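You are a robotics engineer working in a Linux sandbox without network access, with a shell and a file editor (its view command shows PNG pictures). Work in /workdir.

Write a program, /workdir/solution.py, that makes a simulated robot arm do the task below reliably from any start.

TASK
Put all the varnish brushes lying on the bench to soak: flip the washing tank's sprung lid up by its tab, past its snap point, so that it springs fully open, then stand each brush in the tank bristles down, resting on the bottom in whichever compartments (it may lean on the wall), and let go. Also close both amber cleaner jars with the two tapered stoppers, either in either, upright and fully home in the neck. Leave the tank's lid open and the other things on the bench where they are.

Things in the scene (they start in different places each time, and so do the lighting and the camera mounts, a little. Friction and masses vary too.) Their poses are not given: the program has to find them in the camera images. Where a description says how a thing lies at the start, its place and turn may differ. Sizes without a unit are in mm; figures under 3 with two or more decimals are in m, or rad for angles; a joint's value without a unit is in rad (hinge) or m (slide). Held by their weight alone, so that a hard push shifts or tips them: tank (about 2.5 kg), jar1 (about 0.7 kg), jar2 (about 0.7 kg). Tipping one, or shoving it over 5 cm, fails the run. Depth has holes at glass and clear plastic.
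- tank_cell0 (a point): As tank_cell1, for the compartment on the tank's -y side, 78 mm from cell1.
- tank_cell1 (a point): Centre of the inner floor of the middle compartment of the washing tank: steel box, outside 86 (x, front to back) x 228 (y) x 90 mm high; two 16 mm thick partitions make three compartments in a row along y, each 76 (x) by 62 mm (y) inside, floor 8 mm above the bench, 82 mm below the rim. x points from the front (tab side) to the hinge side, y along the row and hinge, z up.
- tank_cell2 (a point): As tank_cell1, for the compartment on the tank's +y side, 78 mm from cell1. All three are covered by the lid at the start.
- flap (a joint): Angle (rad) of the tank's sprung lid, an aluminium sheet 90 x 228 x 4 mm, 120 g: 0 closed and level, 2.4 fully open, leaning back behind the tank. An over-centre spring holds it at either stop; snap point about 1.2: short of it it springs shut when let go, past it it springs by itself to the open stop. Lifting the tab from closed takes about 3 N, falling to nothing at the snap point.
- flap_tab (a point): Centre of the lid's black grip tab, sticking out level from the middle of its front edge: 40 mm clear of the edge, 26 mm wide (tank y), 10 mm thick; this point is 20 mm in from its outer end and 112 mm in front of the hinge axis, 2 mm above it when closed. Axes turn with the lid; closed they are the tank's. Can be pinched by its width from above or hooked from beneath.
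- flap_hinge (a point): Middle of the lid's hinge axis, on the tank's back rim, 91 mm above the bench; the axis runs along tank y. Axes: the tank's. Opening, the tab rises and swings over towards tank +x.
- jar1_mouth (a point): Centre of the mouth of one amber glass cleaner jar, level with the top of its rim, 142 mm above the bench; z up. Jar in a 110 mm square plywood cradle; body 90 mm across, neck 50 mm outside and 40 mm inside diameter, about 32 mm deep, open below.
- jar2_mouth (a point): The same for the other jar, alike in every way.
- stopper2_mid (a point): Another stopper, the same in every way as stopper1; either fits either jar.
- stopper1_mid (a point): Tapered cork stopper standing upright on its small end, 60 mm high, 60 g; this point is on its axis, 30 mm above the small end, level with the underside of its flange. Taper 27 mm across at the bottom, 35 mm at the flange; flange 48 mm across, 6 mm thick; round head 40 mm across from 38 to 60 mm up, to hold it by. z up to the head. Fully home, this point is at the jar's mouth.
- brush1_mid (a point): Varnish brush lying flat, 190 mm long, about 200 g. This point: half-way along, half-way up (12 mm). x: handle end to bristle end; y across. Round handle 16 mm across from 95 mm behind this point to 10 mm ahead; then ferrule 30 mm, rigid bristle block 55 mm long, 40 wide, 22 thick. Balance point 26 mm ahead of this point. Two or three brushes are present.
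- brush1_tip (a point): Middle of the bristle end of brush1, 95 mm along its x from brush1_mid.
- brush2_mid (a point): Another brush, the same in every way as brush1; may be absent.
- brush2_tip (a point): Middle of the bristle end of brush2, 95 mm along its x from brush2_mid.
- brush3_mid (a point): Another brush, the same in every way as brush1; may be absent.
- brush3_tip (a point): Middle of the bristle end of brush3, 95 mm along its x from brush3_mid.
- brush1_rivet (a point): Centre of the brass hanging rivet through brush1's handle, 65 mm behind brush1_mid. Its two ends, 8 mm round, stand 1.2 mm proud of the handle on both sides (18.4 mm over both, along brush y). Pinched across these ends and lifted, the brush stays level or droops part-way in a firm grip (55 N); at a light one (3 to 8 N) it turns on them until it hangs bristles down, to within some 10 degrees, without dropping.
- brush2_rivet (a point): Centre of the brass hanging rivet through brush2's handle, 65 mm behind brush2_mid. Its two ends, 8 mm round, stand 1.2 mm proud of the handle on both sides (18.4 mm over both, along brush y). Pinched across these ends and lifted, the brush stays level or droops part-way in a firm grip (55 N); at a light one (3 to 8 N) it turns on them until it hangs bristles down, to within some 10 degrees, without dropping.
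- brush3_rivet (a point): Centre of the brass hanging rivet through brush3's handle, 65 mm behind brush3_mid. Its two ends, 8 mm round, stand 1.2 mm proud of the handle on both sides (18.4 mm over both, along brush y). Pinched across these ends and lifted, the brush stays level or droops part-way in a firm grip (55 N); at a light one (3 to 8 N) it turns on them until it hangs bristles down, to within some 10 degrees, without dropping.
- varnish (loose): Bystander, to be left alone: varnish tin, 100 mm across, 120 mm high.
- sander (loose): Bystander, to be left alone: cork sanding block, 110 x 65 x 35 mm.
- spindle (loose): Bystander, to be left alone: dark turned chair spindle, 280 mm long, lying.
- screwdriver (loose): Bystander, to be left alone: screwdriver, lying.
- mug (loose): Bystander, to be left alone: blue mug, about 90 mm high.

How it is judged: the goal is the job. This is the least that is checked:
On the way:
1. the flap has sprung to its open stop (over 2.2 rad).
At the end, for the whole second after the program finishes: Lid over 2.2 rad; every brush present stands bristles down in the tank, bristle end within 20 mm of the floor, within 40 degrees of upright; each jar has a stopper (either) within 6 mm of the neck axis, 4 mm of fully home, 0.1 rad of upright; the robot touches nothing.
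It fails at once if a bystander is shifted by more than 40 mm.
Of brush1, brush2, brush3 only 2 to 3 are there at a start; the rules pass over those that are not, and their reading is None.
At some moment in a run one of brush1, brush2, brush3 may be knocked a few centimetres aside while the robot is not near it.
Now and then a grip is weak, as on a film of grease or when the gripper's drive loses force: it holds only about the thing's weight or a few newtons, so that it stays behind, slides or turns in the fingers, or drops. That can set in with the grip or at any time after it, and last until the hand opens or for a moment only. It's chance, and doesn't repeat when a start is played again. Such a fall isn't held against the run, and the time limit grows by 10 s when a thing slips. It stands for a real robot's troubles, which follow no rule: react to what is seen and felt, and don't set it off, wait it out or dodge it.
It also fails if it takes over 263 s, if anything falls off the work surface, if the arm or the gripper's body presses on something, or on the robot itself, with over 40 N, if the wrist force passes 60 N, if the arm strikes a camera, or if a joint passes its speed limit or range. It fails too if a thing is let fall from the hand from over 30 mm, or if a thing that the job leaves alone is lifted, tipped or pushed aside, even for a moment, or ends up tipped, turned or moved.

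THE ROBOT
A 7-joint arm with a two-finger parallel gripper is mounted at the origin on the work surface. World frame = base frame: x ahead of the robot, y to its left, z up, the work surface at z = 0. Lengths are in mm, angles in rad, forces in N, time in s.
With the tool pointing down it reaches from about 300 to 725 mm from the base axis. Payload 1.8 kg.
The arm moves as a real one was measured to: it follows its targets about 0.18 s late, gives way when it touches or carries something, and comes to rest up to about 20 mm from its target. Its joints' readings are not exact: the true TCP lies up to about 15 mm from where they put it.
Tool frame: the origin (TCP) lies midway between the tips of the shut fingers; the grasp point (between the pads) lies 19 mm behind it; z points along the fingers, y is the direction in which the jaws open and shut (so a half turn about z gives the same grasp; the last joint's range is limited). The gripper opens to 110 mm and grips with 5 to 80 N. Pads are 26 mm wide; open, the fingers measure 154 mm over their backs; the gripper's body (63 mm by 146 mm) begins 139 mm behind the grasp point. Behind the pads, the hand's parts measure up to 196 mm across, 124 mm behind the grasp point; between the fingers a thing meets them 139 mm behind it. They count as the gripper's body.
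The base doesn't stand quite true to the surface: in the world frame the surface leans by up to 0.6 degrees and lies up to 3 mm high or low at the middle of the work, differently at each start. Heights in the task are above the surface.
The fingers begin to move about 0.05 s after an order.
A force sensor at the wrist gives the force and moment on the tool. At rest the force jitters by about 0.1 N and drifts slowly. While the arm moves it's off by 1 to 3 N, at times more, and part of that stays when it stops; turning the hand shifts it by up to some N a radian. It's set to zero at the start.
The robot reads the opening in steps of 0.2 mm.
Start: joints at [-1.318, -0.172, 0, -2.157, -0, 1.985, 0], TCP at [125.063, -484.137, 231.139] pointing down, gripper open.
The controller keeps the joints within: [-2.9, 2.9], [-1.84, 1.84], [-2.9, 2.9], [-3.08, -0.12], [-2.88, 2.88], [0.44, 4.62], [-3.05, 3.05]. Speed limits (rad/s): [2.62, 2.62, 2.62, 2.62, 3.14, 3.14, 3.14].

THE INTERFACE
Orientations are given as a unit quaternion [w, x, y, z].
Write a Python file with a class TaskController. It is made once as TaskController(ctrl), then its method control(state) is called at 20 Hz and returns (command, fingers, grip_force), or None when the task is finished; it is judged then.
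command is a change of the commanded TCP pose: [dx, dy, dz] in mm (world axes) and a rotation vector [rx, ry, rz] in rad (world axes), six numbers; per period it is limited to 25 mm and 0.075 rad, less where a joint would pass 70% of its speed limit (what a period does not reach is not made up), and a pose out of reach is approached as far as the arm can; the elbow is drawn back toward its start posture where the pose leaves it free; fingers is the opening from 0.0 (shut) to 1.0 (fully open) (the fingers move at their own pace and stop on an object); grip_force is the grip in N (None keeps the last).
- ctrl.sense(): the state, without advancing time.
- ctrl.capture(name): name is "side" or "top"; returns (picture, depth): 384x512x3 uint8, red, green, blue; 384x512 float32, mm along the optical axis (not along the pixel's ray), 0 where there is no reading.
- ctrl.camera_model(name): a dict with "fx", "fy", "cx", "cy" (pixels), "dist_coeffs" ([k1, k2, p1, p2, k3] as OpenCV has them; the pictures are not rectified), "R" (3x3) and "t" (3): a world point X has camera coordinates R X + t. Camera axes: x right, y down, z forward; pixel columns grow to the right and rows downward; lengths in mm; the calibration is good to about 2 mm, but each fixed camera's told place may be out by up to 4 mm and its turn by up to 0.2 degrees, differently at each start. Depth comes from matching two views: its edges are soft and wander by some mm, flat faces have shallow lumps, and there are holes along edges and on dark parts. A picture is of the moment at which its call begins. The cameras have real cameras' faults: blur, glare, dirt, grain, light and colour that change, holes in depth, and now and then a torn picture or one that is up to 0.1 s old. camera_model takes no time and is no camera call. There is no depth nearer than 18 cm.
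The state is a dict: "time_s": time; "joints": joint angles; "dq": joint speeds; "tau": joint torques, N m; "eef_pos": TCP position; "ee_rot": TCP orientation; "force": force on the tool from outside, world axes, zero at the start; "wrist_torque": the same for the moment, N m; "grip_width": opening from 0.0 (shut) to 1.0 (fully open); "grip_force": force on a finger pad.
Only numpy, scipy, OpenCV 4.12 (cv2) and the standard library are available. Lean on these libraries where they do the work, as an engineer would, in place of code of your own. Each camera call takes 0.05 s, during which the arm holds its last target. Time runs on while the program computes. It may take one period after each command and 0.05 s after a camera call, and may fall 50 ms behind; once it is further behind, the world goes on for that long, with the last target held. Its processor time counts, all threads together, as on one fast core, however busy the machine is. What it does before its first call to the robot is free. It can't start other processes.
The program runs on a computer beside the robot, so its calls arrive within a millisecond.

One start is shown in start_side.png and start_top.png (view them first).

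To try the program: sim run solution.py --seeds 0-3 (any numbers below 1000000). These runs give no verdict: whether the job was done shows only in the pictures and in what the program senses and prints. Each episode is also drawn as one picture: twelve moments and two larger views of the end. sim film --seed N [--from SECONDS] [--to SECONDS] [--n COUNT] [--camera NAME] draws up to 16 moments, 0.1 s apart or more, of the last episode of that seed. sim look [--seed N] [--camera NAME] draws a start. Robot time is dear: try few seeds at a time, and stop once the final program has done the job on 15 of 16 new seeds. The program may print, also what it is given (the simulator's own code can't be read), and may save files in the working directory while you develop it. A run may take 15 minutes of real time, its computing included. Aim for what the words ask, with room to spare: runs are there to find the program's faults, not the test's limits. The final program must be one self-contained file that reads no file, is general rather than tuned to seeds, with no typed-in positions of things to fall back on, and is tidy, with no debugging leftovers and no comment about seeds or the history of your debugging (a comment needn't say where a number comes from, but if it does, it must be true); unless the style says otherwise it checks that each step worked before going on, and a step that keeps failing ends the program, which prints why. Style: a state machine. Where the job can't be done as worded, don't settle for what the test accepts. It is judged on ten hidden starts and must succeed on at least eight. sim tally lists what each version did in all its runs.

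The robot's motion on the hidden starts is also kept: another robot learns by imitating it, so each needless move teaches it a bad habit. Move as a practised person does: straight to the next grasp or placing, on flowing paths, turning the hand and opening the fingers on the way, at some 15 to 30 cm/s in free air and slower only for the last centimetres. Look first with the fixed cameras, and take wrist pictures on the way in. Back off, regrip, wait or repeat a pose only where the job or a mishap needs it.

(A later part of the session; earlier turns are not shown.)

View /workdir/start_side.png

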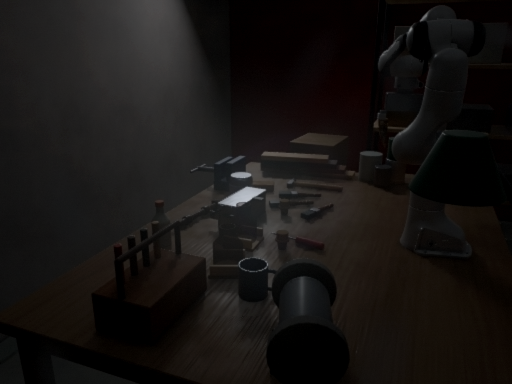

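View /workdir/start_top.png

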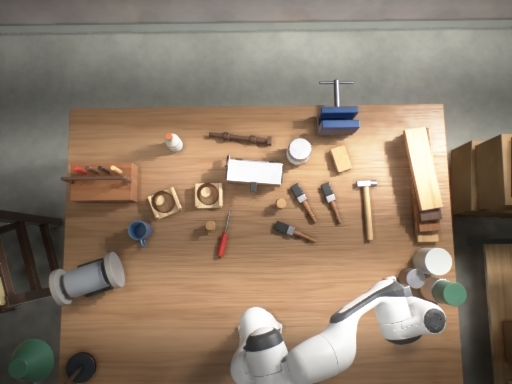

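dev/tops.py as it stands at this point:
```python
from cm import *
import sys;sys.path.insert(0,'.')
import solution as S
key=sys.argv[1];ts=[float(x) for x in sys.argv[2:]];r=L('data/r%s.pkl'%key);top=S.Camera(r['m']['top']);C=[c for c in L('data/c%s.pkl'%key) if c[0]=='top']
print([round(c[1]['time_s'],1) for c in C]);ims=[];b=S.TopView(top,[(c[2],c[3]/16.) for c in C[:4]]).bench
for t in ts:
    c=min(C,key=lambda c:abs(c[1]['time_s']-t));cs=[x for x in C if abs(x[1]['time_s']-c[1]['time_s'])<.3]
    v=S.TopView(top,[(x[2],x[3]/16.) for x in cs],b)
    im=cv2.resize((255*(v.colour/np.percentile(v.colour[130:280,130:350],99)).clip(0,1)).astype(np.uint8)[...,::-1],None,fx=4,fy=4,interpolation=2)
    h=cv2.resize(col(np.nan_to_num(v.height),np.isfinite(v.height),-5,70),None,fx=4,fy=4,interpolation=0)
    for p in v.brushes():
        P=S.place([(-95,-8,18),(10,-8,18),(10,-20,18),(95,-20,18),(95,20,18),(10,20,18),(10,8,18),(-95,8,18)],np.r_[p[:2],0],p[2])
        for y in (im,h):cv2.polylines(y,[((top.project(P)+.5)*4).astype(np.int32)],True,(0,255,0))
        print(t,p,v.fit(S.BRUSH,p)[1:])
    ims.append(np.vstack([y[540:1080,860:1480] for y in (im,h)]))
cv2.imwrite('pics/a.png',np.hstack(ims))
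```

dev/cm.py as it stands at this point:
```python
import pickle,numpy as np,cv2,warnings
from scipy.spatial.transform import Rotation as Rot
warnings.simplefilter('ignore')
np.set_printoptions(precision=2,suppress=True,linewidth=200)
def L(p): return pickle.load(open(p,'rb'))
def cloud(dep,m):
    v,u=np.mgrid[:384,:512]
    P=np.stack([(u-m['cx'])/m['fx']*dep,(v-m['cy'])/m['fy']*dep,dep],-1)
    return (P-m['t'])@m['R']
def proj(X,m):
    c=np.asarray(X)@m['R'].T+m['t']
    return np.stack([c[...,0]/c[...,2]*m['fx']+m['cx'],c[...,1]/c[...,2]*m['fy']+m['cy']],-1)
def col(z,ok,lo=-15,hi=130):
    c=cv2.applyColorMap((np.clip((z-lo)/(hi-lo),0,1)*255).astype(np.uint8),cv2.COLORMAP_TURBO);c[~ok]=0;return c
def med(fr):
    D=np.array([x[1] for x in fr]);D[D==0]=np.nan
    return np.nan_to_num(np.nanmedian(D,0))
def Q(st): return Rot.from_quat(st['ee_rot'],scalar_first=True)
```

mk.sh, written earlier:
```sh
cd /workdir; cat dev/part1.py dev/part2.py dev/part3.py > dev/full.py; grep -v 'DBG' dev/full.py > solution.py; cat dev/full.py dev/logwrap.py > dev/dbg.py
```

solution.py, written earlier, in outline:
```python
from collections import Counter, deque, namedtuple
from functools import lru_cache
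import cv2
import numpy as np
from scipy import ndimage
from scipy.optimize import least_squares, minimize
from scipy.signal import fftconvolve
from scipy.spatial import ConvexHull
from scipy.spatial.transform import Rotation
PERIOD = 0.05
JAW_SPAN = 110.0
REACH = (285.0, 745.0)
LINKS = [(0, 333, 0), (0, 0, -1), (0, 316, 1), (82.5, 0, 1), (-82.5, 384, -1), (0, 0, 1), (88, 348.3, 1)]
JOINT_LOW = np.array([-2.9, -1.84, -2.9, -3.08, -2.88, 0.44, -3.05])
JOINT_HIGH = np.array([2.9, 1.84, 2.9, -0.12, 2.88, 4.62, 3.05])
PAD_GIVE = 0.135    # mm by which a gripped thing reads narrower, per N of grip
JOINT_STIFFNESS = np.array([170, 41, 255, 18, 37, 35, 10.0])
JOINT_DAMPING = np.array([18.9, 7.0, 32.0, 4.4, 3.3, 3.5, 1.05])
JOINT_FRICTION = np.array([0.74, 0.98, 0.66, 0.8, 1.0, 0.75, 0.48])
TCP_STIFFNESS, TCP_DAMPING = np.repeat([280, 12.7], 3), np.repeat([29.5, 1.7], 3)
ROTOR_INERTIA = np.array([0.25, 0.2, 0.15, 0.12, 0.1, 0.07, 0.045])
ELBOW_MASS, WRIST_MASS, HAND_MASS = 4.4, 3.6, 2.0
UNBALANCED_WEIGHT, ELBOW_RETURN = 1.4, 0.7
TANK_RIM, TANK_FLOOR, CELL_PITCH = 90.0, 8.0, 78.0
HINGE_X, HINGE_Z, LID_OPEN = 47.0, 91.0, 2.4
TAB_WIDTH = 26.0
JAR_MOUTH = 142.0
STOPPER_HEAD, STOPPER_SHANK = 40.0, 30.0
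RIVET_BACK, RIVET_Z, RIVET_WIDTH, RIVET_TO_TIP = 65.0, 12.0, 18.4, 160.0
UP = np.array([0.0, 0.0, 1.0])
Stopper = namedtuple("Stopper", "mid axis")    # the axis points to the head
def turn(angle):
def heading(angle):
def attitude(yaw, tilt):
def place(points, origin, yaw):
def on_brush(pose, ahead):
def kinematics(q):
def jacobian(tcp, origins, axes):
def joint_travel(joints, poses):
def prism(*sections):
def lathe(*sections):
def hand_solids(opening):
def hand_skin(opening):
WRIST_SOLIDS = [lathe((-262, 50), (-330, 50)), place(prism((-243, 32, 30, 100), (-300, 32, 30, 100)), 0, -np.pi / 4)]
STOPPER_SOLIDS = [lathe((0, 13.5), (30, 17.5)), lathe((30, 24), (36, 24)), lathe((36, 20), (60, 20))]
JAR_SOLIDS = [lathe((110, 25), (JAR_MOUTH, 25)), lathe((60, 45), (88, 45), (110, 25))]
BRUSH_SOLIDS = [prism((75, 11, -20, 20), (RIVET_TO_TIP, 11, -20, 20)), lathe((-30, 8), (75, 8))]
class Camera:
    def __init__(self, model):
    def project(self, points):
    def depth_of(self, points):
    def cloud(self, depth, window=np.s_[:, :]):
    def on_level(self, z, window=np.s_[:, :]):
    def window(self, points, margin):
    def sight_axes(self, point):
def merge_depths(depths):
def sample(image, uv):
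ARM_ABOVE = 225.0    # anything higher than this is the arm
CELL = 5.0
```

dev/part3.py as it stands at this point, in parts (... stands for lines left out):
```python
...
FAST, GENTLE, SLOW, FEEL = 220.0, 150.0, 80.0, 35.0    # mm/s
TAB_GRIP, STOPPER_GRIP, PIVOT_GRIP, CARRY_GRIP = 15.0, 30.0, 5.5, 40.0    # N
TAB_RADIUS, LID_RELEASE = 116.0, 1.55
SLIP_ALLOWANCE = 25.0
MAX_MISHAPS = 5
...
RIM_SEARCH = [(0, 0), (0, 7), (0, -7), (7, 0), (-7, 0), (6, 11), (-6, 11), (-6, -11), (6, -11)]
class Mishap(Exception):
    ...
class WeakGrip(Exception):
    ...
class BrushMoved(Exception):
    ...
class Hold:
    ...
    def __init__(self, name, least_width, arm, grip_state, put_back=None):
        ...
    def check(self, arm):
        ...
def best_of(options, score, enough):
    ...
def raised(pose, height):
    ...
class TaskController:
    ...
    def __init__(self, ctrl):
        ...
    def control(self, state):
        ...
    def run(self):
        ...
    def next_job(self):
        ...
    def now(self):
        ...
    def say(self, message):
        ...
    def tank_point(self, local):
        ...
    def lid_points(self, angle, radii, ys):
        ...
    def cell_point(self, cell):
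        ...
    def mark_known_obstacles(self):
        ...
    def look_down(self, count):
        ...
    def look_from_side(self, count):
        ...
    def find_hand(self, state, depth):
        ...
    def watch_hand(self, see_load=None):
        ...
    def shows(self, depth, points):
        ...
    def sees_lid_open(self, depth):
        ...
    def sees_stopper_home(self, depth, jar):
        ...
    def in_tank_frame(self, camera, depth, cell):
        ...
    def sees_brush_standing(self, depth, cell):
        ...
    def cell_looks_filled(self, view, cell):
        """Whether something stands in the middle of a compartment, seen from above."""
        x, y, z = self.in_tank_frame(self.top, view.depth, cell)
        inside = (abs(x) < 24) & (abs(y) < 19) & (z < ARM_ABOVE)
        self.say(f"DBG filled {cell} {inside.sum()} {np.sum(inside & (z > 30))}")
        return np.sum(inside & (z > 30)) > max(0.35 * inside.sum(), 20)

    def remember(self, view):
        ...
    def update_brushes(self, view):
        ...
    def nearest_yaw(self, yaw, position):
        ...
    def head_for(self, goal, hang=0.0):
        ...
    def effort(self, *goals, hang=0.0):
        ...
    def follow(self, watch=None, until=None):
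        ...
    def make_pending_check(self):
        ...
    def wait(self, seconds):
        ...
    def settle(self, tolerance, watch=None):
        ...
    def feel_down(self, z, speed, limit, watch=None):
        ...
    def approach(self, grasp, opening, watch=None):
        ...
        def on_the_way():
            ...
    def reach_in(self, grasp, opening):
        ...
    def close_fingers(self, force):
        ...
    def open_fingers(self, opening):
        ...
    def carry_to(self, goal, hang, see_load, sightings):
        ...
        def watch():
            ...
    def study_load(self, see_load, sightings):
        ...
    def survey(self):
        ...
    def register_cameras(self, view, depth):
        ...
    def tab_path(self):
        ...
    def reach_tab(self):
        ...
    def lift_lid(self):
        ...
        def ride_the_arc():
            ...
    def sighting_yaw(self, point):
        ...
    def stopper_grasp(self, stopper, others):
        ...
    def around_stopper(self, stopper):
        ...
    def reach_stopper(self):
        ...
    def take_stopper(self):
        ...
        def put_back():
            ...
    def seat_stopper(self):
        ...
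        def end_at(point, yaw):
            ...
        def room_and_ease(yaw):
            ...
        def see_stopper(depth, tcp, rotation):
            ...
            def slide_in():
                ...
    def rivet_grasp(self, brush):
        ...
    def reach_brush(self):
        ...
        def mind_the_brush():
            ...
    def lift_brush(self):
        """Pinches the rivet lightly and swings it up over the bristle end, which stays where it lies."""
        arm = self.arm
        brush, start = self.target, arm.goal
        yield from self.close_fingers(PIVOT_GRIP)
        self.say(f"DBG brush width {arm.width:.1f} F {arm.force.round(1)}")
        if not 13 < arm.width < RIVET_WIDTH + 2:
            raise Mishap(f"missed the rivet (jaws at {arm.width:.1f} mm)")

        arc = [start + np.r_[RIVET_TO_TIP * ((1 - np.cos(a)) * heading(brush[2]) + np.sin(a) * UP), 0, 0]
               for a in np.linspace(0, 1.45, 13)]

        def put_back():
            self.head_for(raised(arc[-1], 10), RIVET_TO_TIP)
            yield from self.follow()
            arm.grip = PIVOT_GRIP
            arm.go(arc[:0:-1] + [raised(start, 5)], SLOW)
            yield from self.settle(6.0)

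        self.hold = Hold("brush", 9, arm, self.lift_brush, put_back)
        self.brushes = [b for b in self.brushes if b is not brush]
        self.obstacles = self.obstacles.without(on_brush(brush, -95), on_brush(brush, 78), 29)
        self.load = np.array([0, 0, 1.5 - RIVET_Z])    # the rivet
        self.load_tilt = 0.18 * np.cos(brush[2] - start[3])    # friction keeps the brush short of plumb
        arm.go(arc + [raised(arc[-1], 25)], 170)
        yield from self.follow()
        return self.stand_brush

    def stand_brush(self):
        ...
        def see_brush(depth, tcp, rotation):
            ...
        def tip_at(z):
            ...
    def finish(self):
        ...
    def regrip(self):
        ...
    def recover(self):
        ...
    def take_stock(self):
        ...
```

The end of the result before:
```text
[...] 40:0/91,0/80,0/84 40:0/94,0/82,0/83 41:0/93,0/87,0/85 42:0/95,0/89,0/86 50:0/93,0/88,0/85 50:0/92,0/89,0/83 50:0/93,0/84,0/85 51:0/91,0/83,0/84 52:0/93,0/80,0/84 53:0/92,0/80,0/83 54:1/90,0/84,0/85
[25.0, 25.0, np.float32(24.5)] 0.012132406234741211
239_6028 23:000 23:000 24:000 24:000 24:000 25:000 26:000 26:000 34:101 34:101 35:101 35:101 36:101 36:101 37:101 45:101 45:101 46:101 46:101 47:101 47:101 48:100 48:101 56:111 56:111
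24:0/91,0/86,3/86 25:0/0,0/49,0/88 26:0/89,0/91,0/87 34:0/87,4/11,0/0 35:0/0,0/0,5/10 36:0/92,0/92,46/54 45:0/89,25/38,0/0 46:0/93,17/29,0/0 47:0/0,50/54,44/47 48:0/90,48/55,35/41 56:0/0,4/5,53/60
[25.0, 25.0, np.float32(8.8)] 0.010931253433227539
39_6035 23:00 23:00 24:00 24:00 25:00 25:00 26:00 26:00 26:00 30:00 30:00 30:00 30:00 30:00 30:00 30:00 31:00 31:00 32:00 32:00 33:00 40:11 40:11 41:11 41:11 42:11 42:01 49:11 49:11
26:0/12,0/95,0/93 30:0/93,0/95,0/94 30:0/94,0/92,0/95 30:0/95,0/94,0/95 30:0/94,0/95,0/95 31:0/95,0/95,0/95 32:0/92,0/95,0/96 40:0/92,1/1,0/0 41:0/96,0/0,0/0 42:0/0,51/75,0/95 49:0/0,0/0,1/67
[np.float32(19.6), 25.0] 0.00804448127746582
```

```bash
cd /workdir; python3 - <<'E'
s=open('dev/part3.py').read()
s=s.replace("max(0.35 * inside.sum(), 20)","max(0.55 * inside.sum(), 20)")
s=s.replace("""on_brush(brush, 78), 29)
""","""on_brush(brush, 78), 29)
        self.ground[BRUSH.at(BRUSH.distance, (self.top.on_level(12) - brush[:2]) @ turn(brush[2])) < 10] = np.nan
""")
open('dev/part3.py','w').write(s)
E
cat > dev/dropwrap.py <<'E'

_B2 = TaskController
class TaskController(_B2):
    todo = None
    def control(s, st):
        r = _B2.control(s, st)
        if s.todo is None:
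            g = np.random.default_rng(int(s.key.split('_')[1])); s.todo = {'stopper': g.uniform(60, 170), 'brush': g.uniform(150, 330)}; s.until = 0
        if r and s.hold and s.hold.carried > s.todo.get(s.hold.name, 1e9):
            del s.todo[s.hold.name]; s.until = st['time_s'] + .3; s.w = st['grip_width'] + .08; print('   DROP', s.hold.name, st['time_s'], s.arm.position.round())
        if r and st['time_s'] < s.until: r = (r[0], s.w, r[2])
        return r
E
echo 'cat dev/dbg.py dev/dropwrap.py > dev/drop.py' >> dev/mk.sh; sh dev/mk.sh; time sim run dev/drop.py --seeds 5-6 | grep -v 'DBG \(home\|handle\|swing\)'
```

```text
seed 5: ran (72.23 s, 1.72 s of it while the program computed)
  peaks (forces smoothed over 0.04 s; joint_speed as a share of its limit): {'wrist_N': 11.66, 'joint_speed': 0.51}
  printed:
    key 246_5893
      0.06 s  found 1 tank, 2 jars, 2 stoppers, 3 brushes
       touch surprise -0.6 [0.1 1.  0. ]
      7.39 s  lid open
       DROP stopper 10.7417 [421. 100. 126.]
     10.89 s  the stopper slid in the fingers
     11.19 s  seat_stopper: lost hold of the stopper
     13.84 s  lid open, 0 jars closed, 0 brushes standing; to pick up: 2 stoppers, 3 brushes
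     18.82 s  DBG stopper [-2.1 -3.6 -3.7] load [ 1.4  0.  39.7] v 220
     19.27 s  DBG stopper [ 0.3  3.  -2.3] load [ 1.1  0.  40.9] v 208
     21.12 s  DBG depth 27.2 pos [ -0.5  -2.3 -27.2] F [-1.1 -1.8  6. ]
     21.27 s  stopper seated
     26.08 s  DBG stopper [ 0.2 -4.5  0.6] load [-40.7   0.   19.2] v 164
     26.53 s  DBG stopper [-0.6 -3.2 -2.4] load [-40.5   0.   18.8] v 126
     28.68 s  DBG depth 32.5 pos [ -2.2  -0.4 -32.5] F [-3.7 -3.6  7.3]
     28.83 s  stopper seated
     28.83 s  DBG room 25.0 opening 46
     33.64 s  DBG bench at 1.8 F [-3.5  4.3 13.8] xy [-1.7 -2.3  0.8]
       touch surprise -1.8 [0. 0. 1.]
     34.09 s  DBG brush width 17.0 F [-0.   0.7  0.8]
       DROP brush 36.2917 [449. -45. 226.]
     36.44 s  the brush slid in the fingers
     36.74 s  stand_brush: lost hold of the brush
     40.09 s  lid open, 2 jars closed, 0 brushes standing; to pick up: 0 stoppers, 3 brushes
     40.09 s  DBG room 25.0 opening 46
     43.13 s  DBG bench at 1.6 F [-2.3  0.8  5.2] xy [-0.4 -0.2  0.6]
       touch surprise -1.6 [0. 0. 1.]
     43.58 s  DBG brush width 16.7 F [ 0.2  0.9 -0.8]
     48.53 s  DBG brush tip 10.2 F [-2.7 -1.4  9.8] tilt 0.06
     48.68 s  brush standing
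     48.68 s  DBG room 25.0 opening 46
     52.65 s  DBG bench at 1.7 F [-1.3  0.2  7.2] xy [-0.4  1.4  0.7]
       touch surprise -1.7 [0. 0. 1.]
     53.10 s  DBG brush width 16.7 F [ 0.5 -0.7 -1.1]
     58.35 s  DBG brush tip 9.8 F [-2.1 -0.9 11.3] tilt -0.08
     58.50 s  brush standing
     58.50 s  DBG room 25.0 opening 46
     62.98 s  DBG bench at 1.0 F [-0.7  2.   7.7] xy [ 0.9  1.4 -0. ]
       touch surprise -1.0 [0. 0. 1.]
     63.43 s  DBG brush width 16.9 F [-0.2 -0.2 -0.5]
     69.33 s  DBG brush tip 9.9 F [-2.1 -2.  10.3] tilt -0.03
     69.48 s  brush standing
     70.70 s  done: lid open, 2 jars closed, 3 brushes in the tank
seed 6: ran (76.48 s, 2.03 s of it while the program computed)
  peaks (forces smoothed over 0.04 s; joint_speed as a share of its limit): {'wrist_N': 14.56, 'joint_speed': 0.52}
  printed:
    key 21_6047
      0.06 s  found 1 tank, 2 jars, 2 stoppers, 3 brushes
       touch surprise 0.6 [0.1 1.  0. ]
      7.18 s  lid open
       DROP stopper 10.7833 [499.  25. 160.]
     10.93 s  the stopper slid in the fingers
     11.28 s  seat_stopper: lost hold of the stopper
     14.03 s  lid open, 0 jars closed, 0 brushes standing; to pick up: 2 stoppers, 3 brushes
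     19.22 s  DBG stopper [ 0.4  1.1 -3.3] load [ 0.   0.  42.5] v 220
     19.67 s  DBG stopper [-0.5  0.4 -1.4] load [ 0.2  0.  42.5] v 195
     21.47 s  DBG depth 29.7 pos [  1.   -2.1 -29.7] F [-1.7 -2.1  8.3]
     21.62 s  stopper seated
     25.98 s  DBG stopper [-1.8 -0.8  0.1] load [-46.3   0.   11.3] v 199
     26.43 s  DBG stopper [-0.1 -1.4  2.9] load [-46.4   0.   11. ] v 90
     26.88 s  DBG stopper [-0.4 -2.3  3.4] load [-46.3   0.   10.7] v 67
     28.32 s  DBG depth 3.0 pos [ 0.5  1.4 -3. ] F [ 0.3 -1.1  4.4]
     28.32 s  the stopper landed on the rim
     29.98 s  DBG depth 22.8 pos [ -1.6  -0.5 -22.8] F [0.  0.8 4.5]
     30.12 s  stopper seated
     30.12 s  DBG room 25.0 opening 46
     34.63 s  DBG bench at 2.4 F [0.5 1.5 3.7] xy [1.2 1.7 1.4]
       touch surprise -2.4 [0. 0. 1.]
     35.08 s  DBG brush width 17.0 F [ 0.1 -1.3  2. ]
       DROP brush 36.9833 [ 541. -161.  187.]
     37.18 s  the brush slid in the fingers
     37.43 s  stand_brush: lost hold of the brush
     40.08 s  DBG filled 0 93 0
     40.08 s  DBG filled 1 95 0
     40.08 s  DBG filled 2 95 0
     40.08 s  lid open, 2 jars closed, 0 brushes standing; to pick up: 0 stoppers, 2 brushes
     41.84 s  DBG filled 0 92 0
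     41.84 s  DBG filled 1 95 0
     41.84 s  DBG filled 2 94 0
     41.84 s  lid open, 2 jars closed, 0 brushes standing; to pick up: 0 stoppers, 2 brushes
     45.94 s  DBG filled 0 93 0
     45.94 s  DBG filled 1 95 0
     45.94 s  DBG filled 2 95 0
     45.94 s  lid open, 2 jars closed, 0 brushes standing; to pick up: 0 stoppers, 2 brushes
     45.94 s  DBG room 25.0 opening 46
     49.02 s  DBG bench at 2.3 F [-0.6  0.4  6. ] xy [0.4 1.1 1.3]
       touch surprise -2.2 [0. 0. 1.]
     49.48 s  DBG brush width 16.7 F [ 0.4 -0.7  0.2]
     55.98 s  DBG brush tip 10.0 F [-2.  -0.8  9.1] tilt -0.01
     56.12 s  brush standing
     56.12 s  DBG room 25.0 opening 46
     59.17 s  DBG bench at 1.0 F [-3.   0.6 10.1] xy [-0.6  0.2 -0. ]
       touch surprise -1.0 [0. 0. 1.]
     59.62 s  DBG brush width 16.7 F [-0.2  0.2 -0.1]
     64.52 s  DBG brush tip 9.1 F [-0.8  0.3  6. ] tilt -0.02
     64.67 s  brush standing
     64.67 s  DBG room 5.7 opening 46
     68.42 s  DBG bench at 0.6 F [-0.6  1.6  5.9] xy [ 0.5  0.5 -0.4]
       touch surprise -0.6 [0. 0. 1.]
     68.87 s  DBG brush width 16.7 F [-0.4 -0.2 -0.7]
     73.67 s  DBG brush tip 9.3 F [-0.8 -1.   5.2] tilt 0.01
     73.82 s  brush standing
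     74.94 s  done: lid open, 2 jars closed, 3 brushes in the tank
seed 5 drawn, picture: /workdir/pics/film_24_5.png
seed 6 drawn, picture: /workdir/pics/film_24_6.png
2 run

real	4m41.676s
user	0m0.048s
sys	0m0.012s
```

```bash
cd /workdir; python3 dev/tops.py 21_6047 0 40.2 46
```

View /workdir/pics/a.png

View /workdir/pics/film_24_6.png

```text
[0.1, 0.1, 0.2, 0.2, 14.0, 14.1, 14.1, 14.2, 14.2, 14.3, 30.1, 30.2, 31.4, 32.0, 32.6, 33.2, 40.1, 40.1, 40.2, 40.2, 40.3, 40.3, 41.8, 41.9, 41.9, 42.0, 42.0, 42.1, 45.9, 46.0, 46.0, 46.1, 46.1, 46.2, 47.3, 48.0, 56.1, 56.2, 57.5, 58.1, 64.7, 64.7, 66.0, 66.6, 67.2]
0.0 [ 483.9  -111.84    5.52] (np.float64(1.9300667667482678), np.float64(1.0))
0.0 [ 545.93 -338.5     1.65] (np.float64(2.3969008783364343), np.float64(1.0))
0.0 [ 427.59 -459.41    1.43] (np.float64(2.411185921950868), np.float64(1.0))
40.2 [ 427.99 -459.79    1.42] (np.float64(2.013566069035348), np.float64(1.0))
40.2 [ 557.72 -286.78    1.66] (np.float64(2.522252418179104), np.float64(1.0))
46.0 [ 428.28 -459.04    1.42] (np.float64(2.134988776126538), np.float64(1.0))
46.0 [ 557.39 -286.61    1.65] (np.float64(2.4283827468449903), np.float64(1.0))
```

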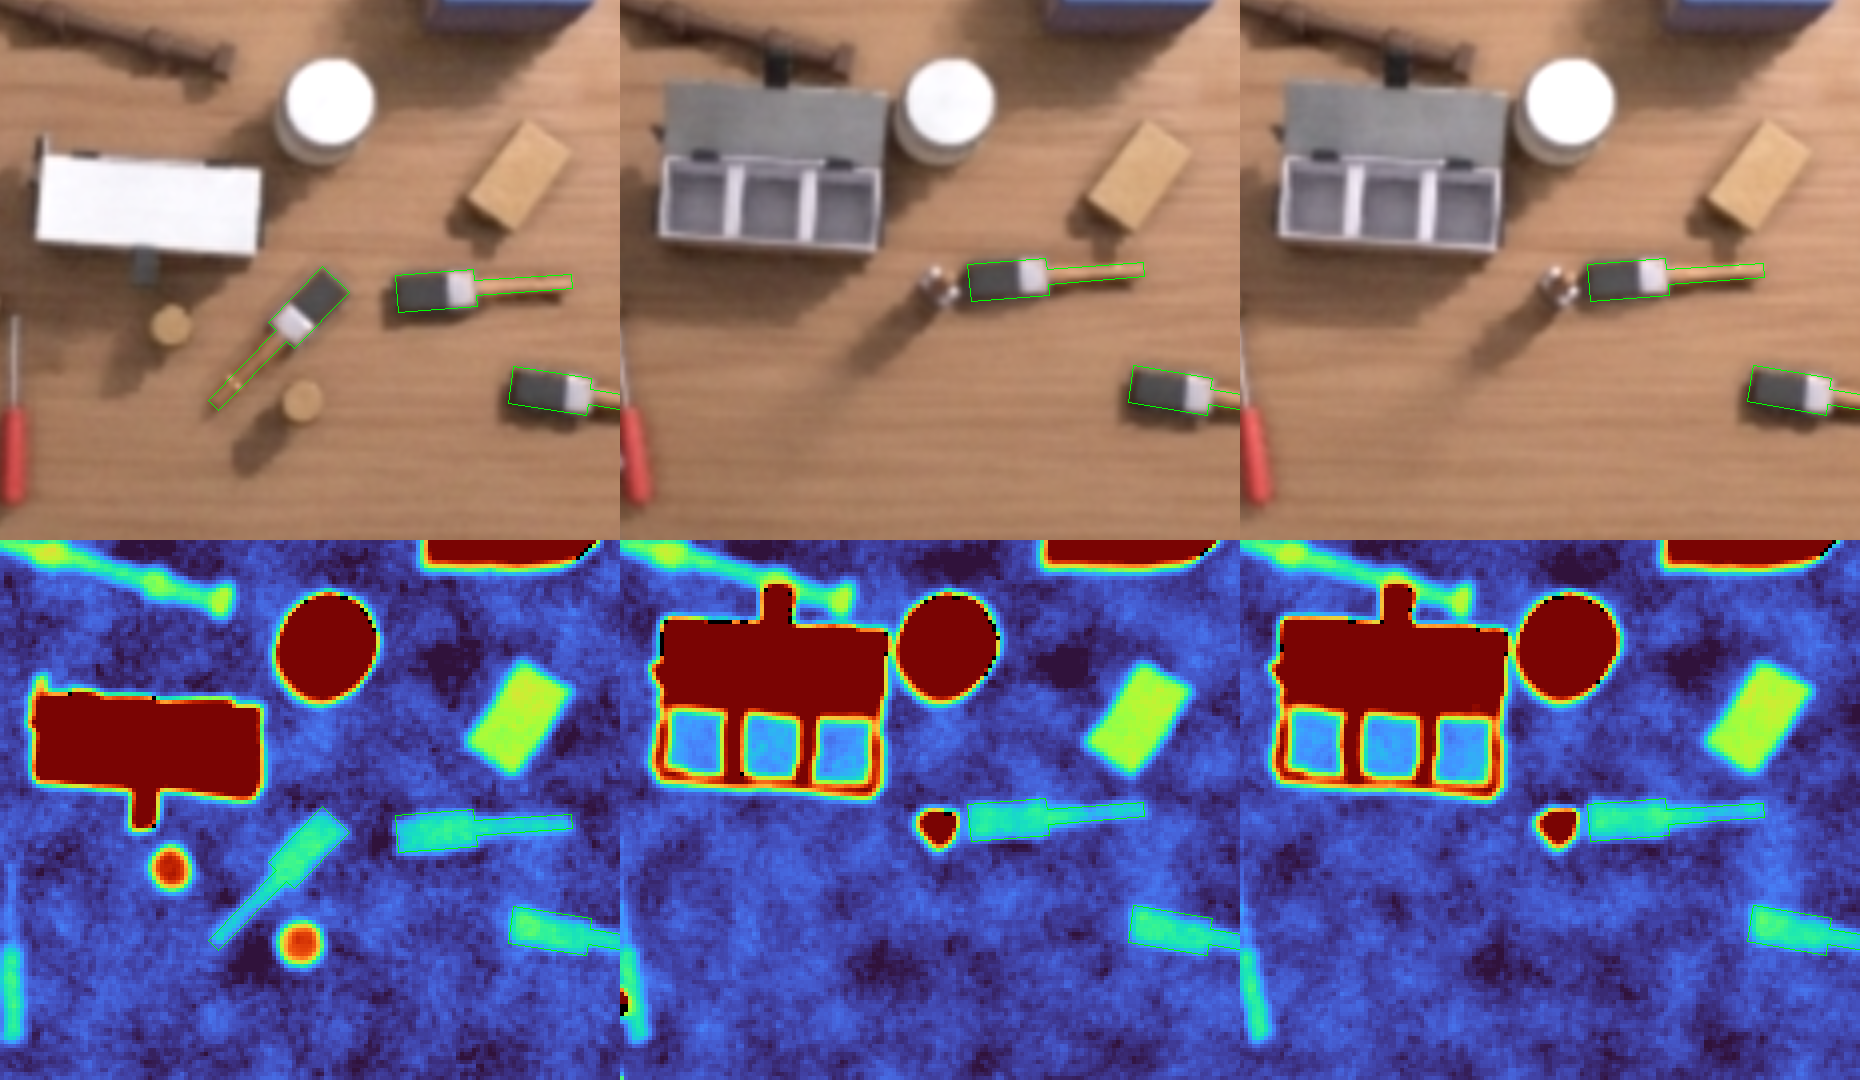

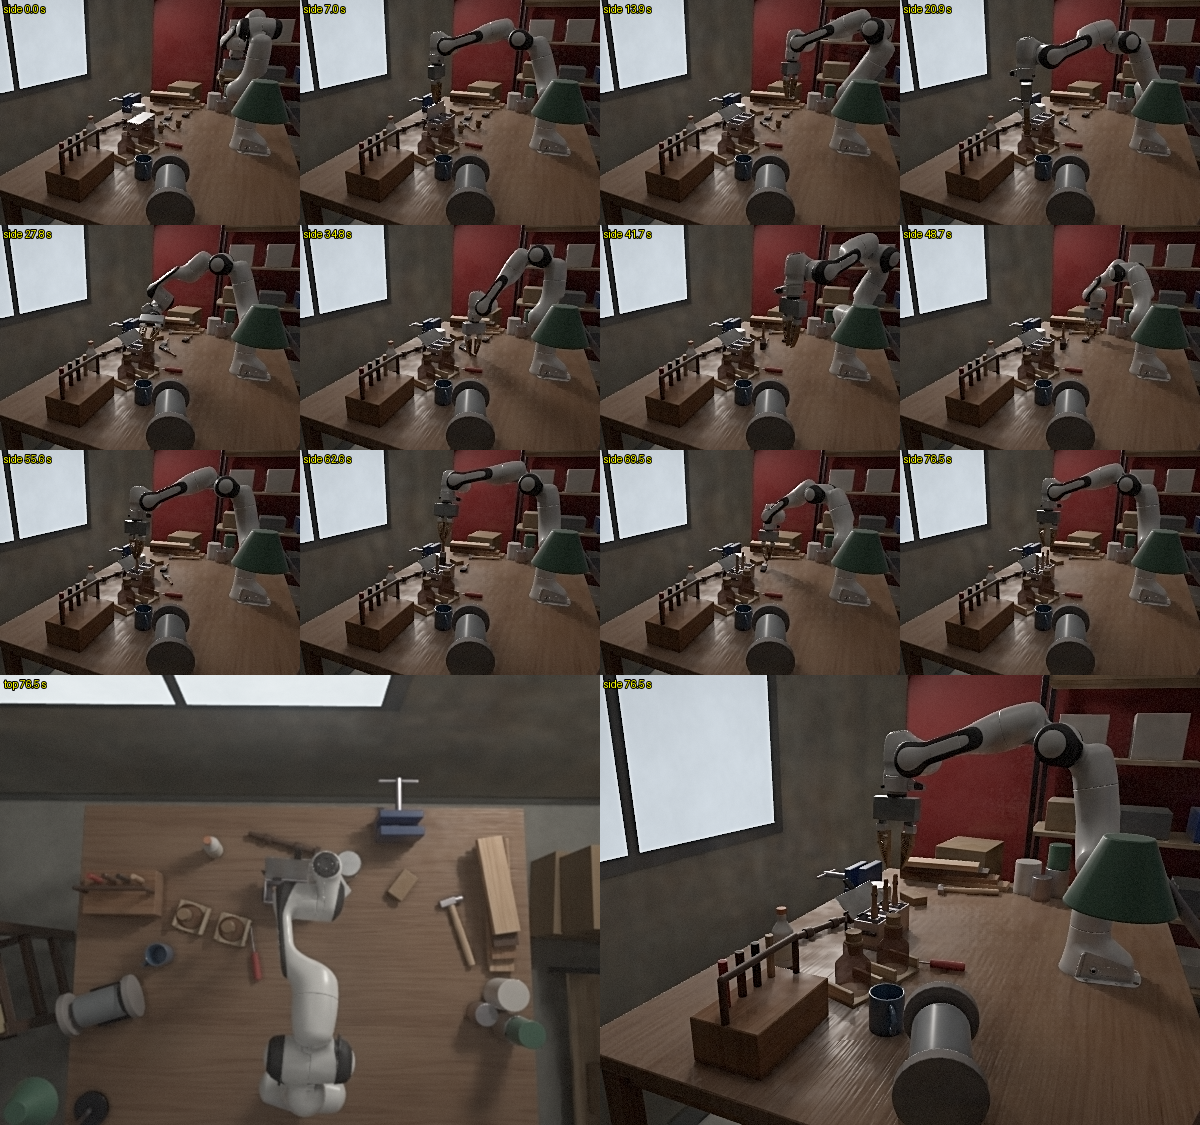

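```bash
cd /workdir; cat > dev/tops2.py <<'E'
from cm import *
import sys;sys.path.insert(0,'.')
import solution as S
key=sys.argv[1];ts=[float(x) for x in sys.argv[2:]];r=L('data/r%s.pkl'%key);top=S.Camera(r['m']['top']);C=[c for c in L('data/c%s.pkl'%key) if c[0]=='top']
ims=[];b=S.TopView(top,[(c[2],c[3]/16.) for c in C[:4]]).bench
for t in ts:
    c=min(C,key=lambda c:abs(c[1]['time_s']-t));cs=[x for x in C if abs(x[1]['time_s']-c[1]['time_s'])<.3]
    v=S.TopView(top,[(x[2],x[3]/16.) for x in cs],b)
    im=cv2.resize((255*(v.colour/np.percentile(v.colour[130:280,130:350],99)).clip(0,1)).astype(np.uint8)[...,::-1],None,fx=4,fy=4,interpolation=2)
    h=cv2.resize(col(np.nan_to_num(v.height),np.isfinite(v.height),-5,70),None,fx=4,fy=4,interpolation=0)
    for s in v.stoppers(True):
        print(t,s)
        for y in (im,h):cv2.arrowedLine(y,*[tuple(((top.project(s.mid+k*s.axis)+.5)*4).astype(int).tolist()) for k in (-30,30)],(0,255,0))
    ims.append(np.vstack([y[600:1100,600:1200] for y in (im,h)]))
cv2.imwrite('pics/a.png',np.hstack(ims))
E
python3 dev/tops2.py 21_6047 0 14.1 40.2
```

View /workdir/pics/a.png

```text
0.0 Stopper(mid=array([ 418.35, -137.56,   30.  ]), axis=array([0., 0., 1.]))
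0.0 Stopper(mid=array([495.88,   0.01,  30.  ]), axis=array([0., 0., 1.]))
14.1 Stopper(mid=array([512.63, 145.31,  24.  ]), axis=array([-0.2 ,  0.98,  0.  ]))
```

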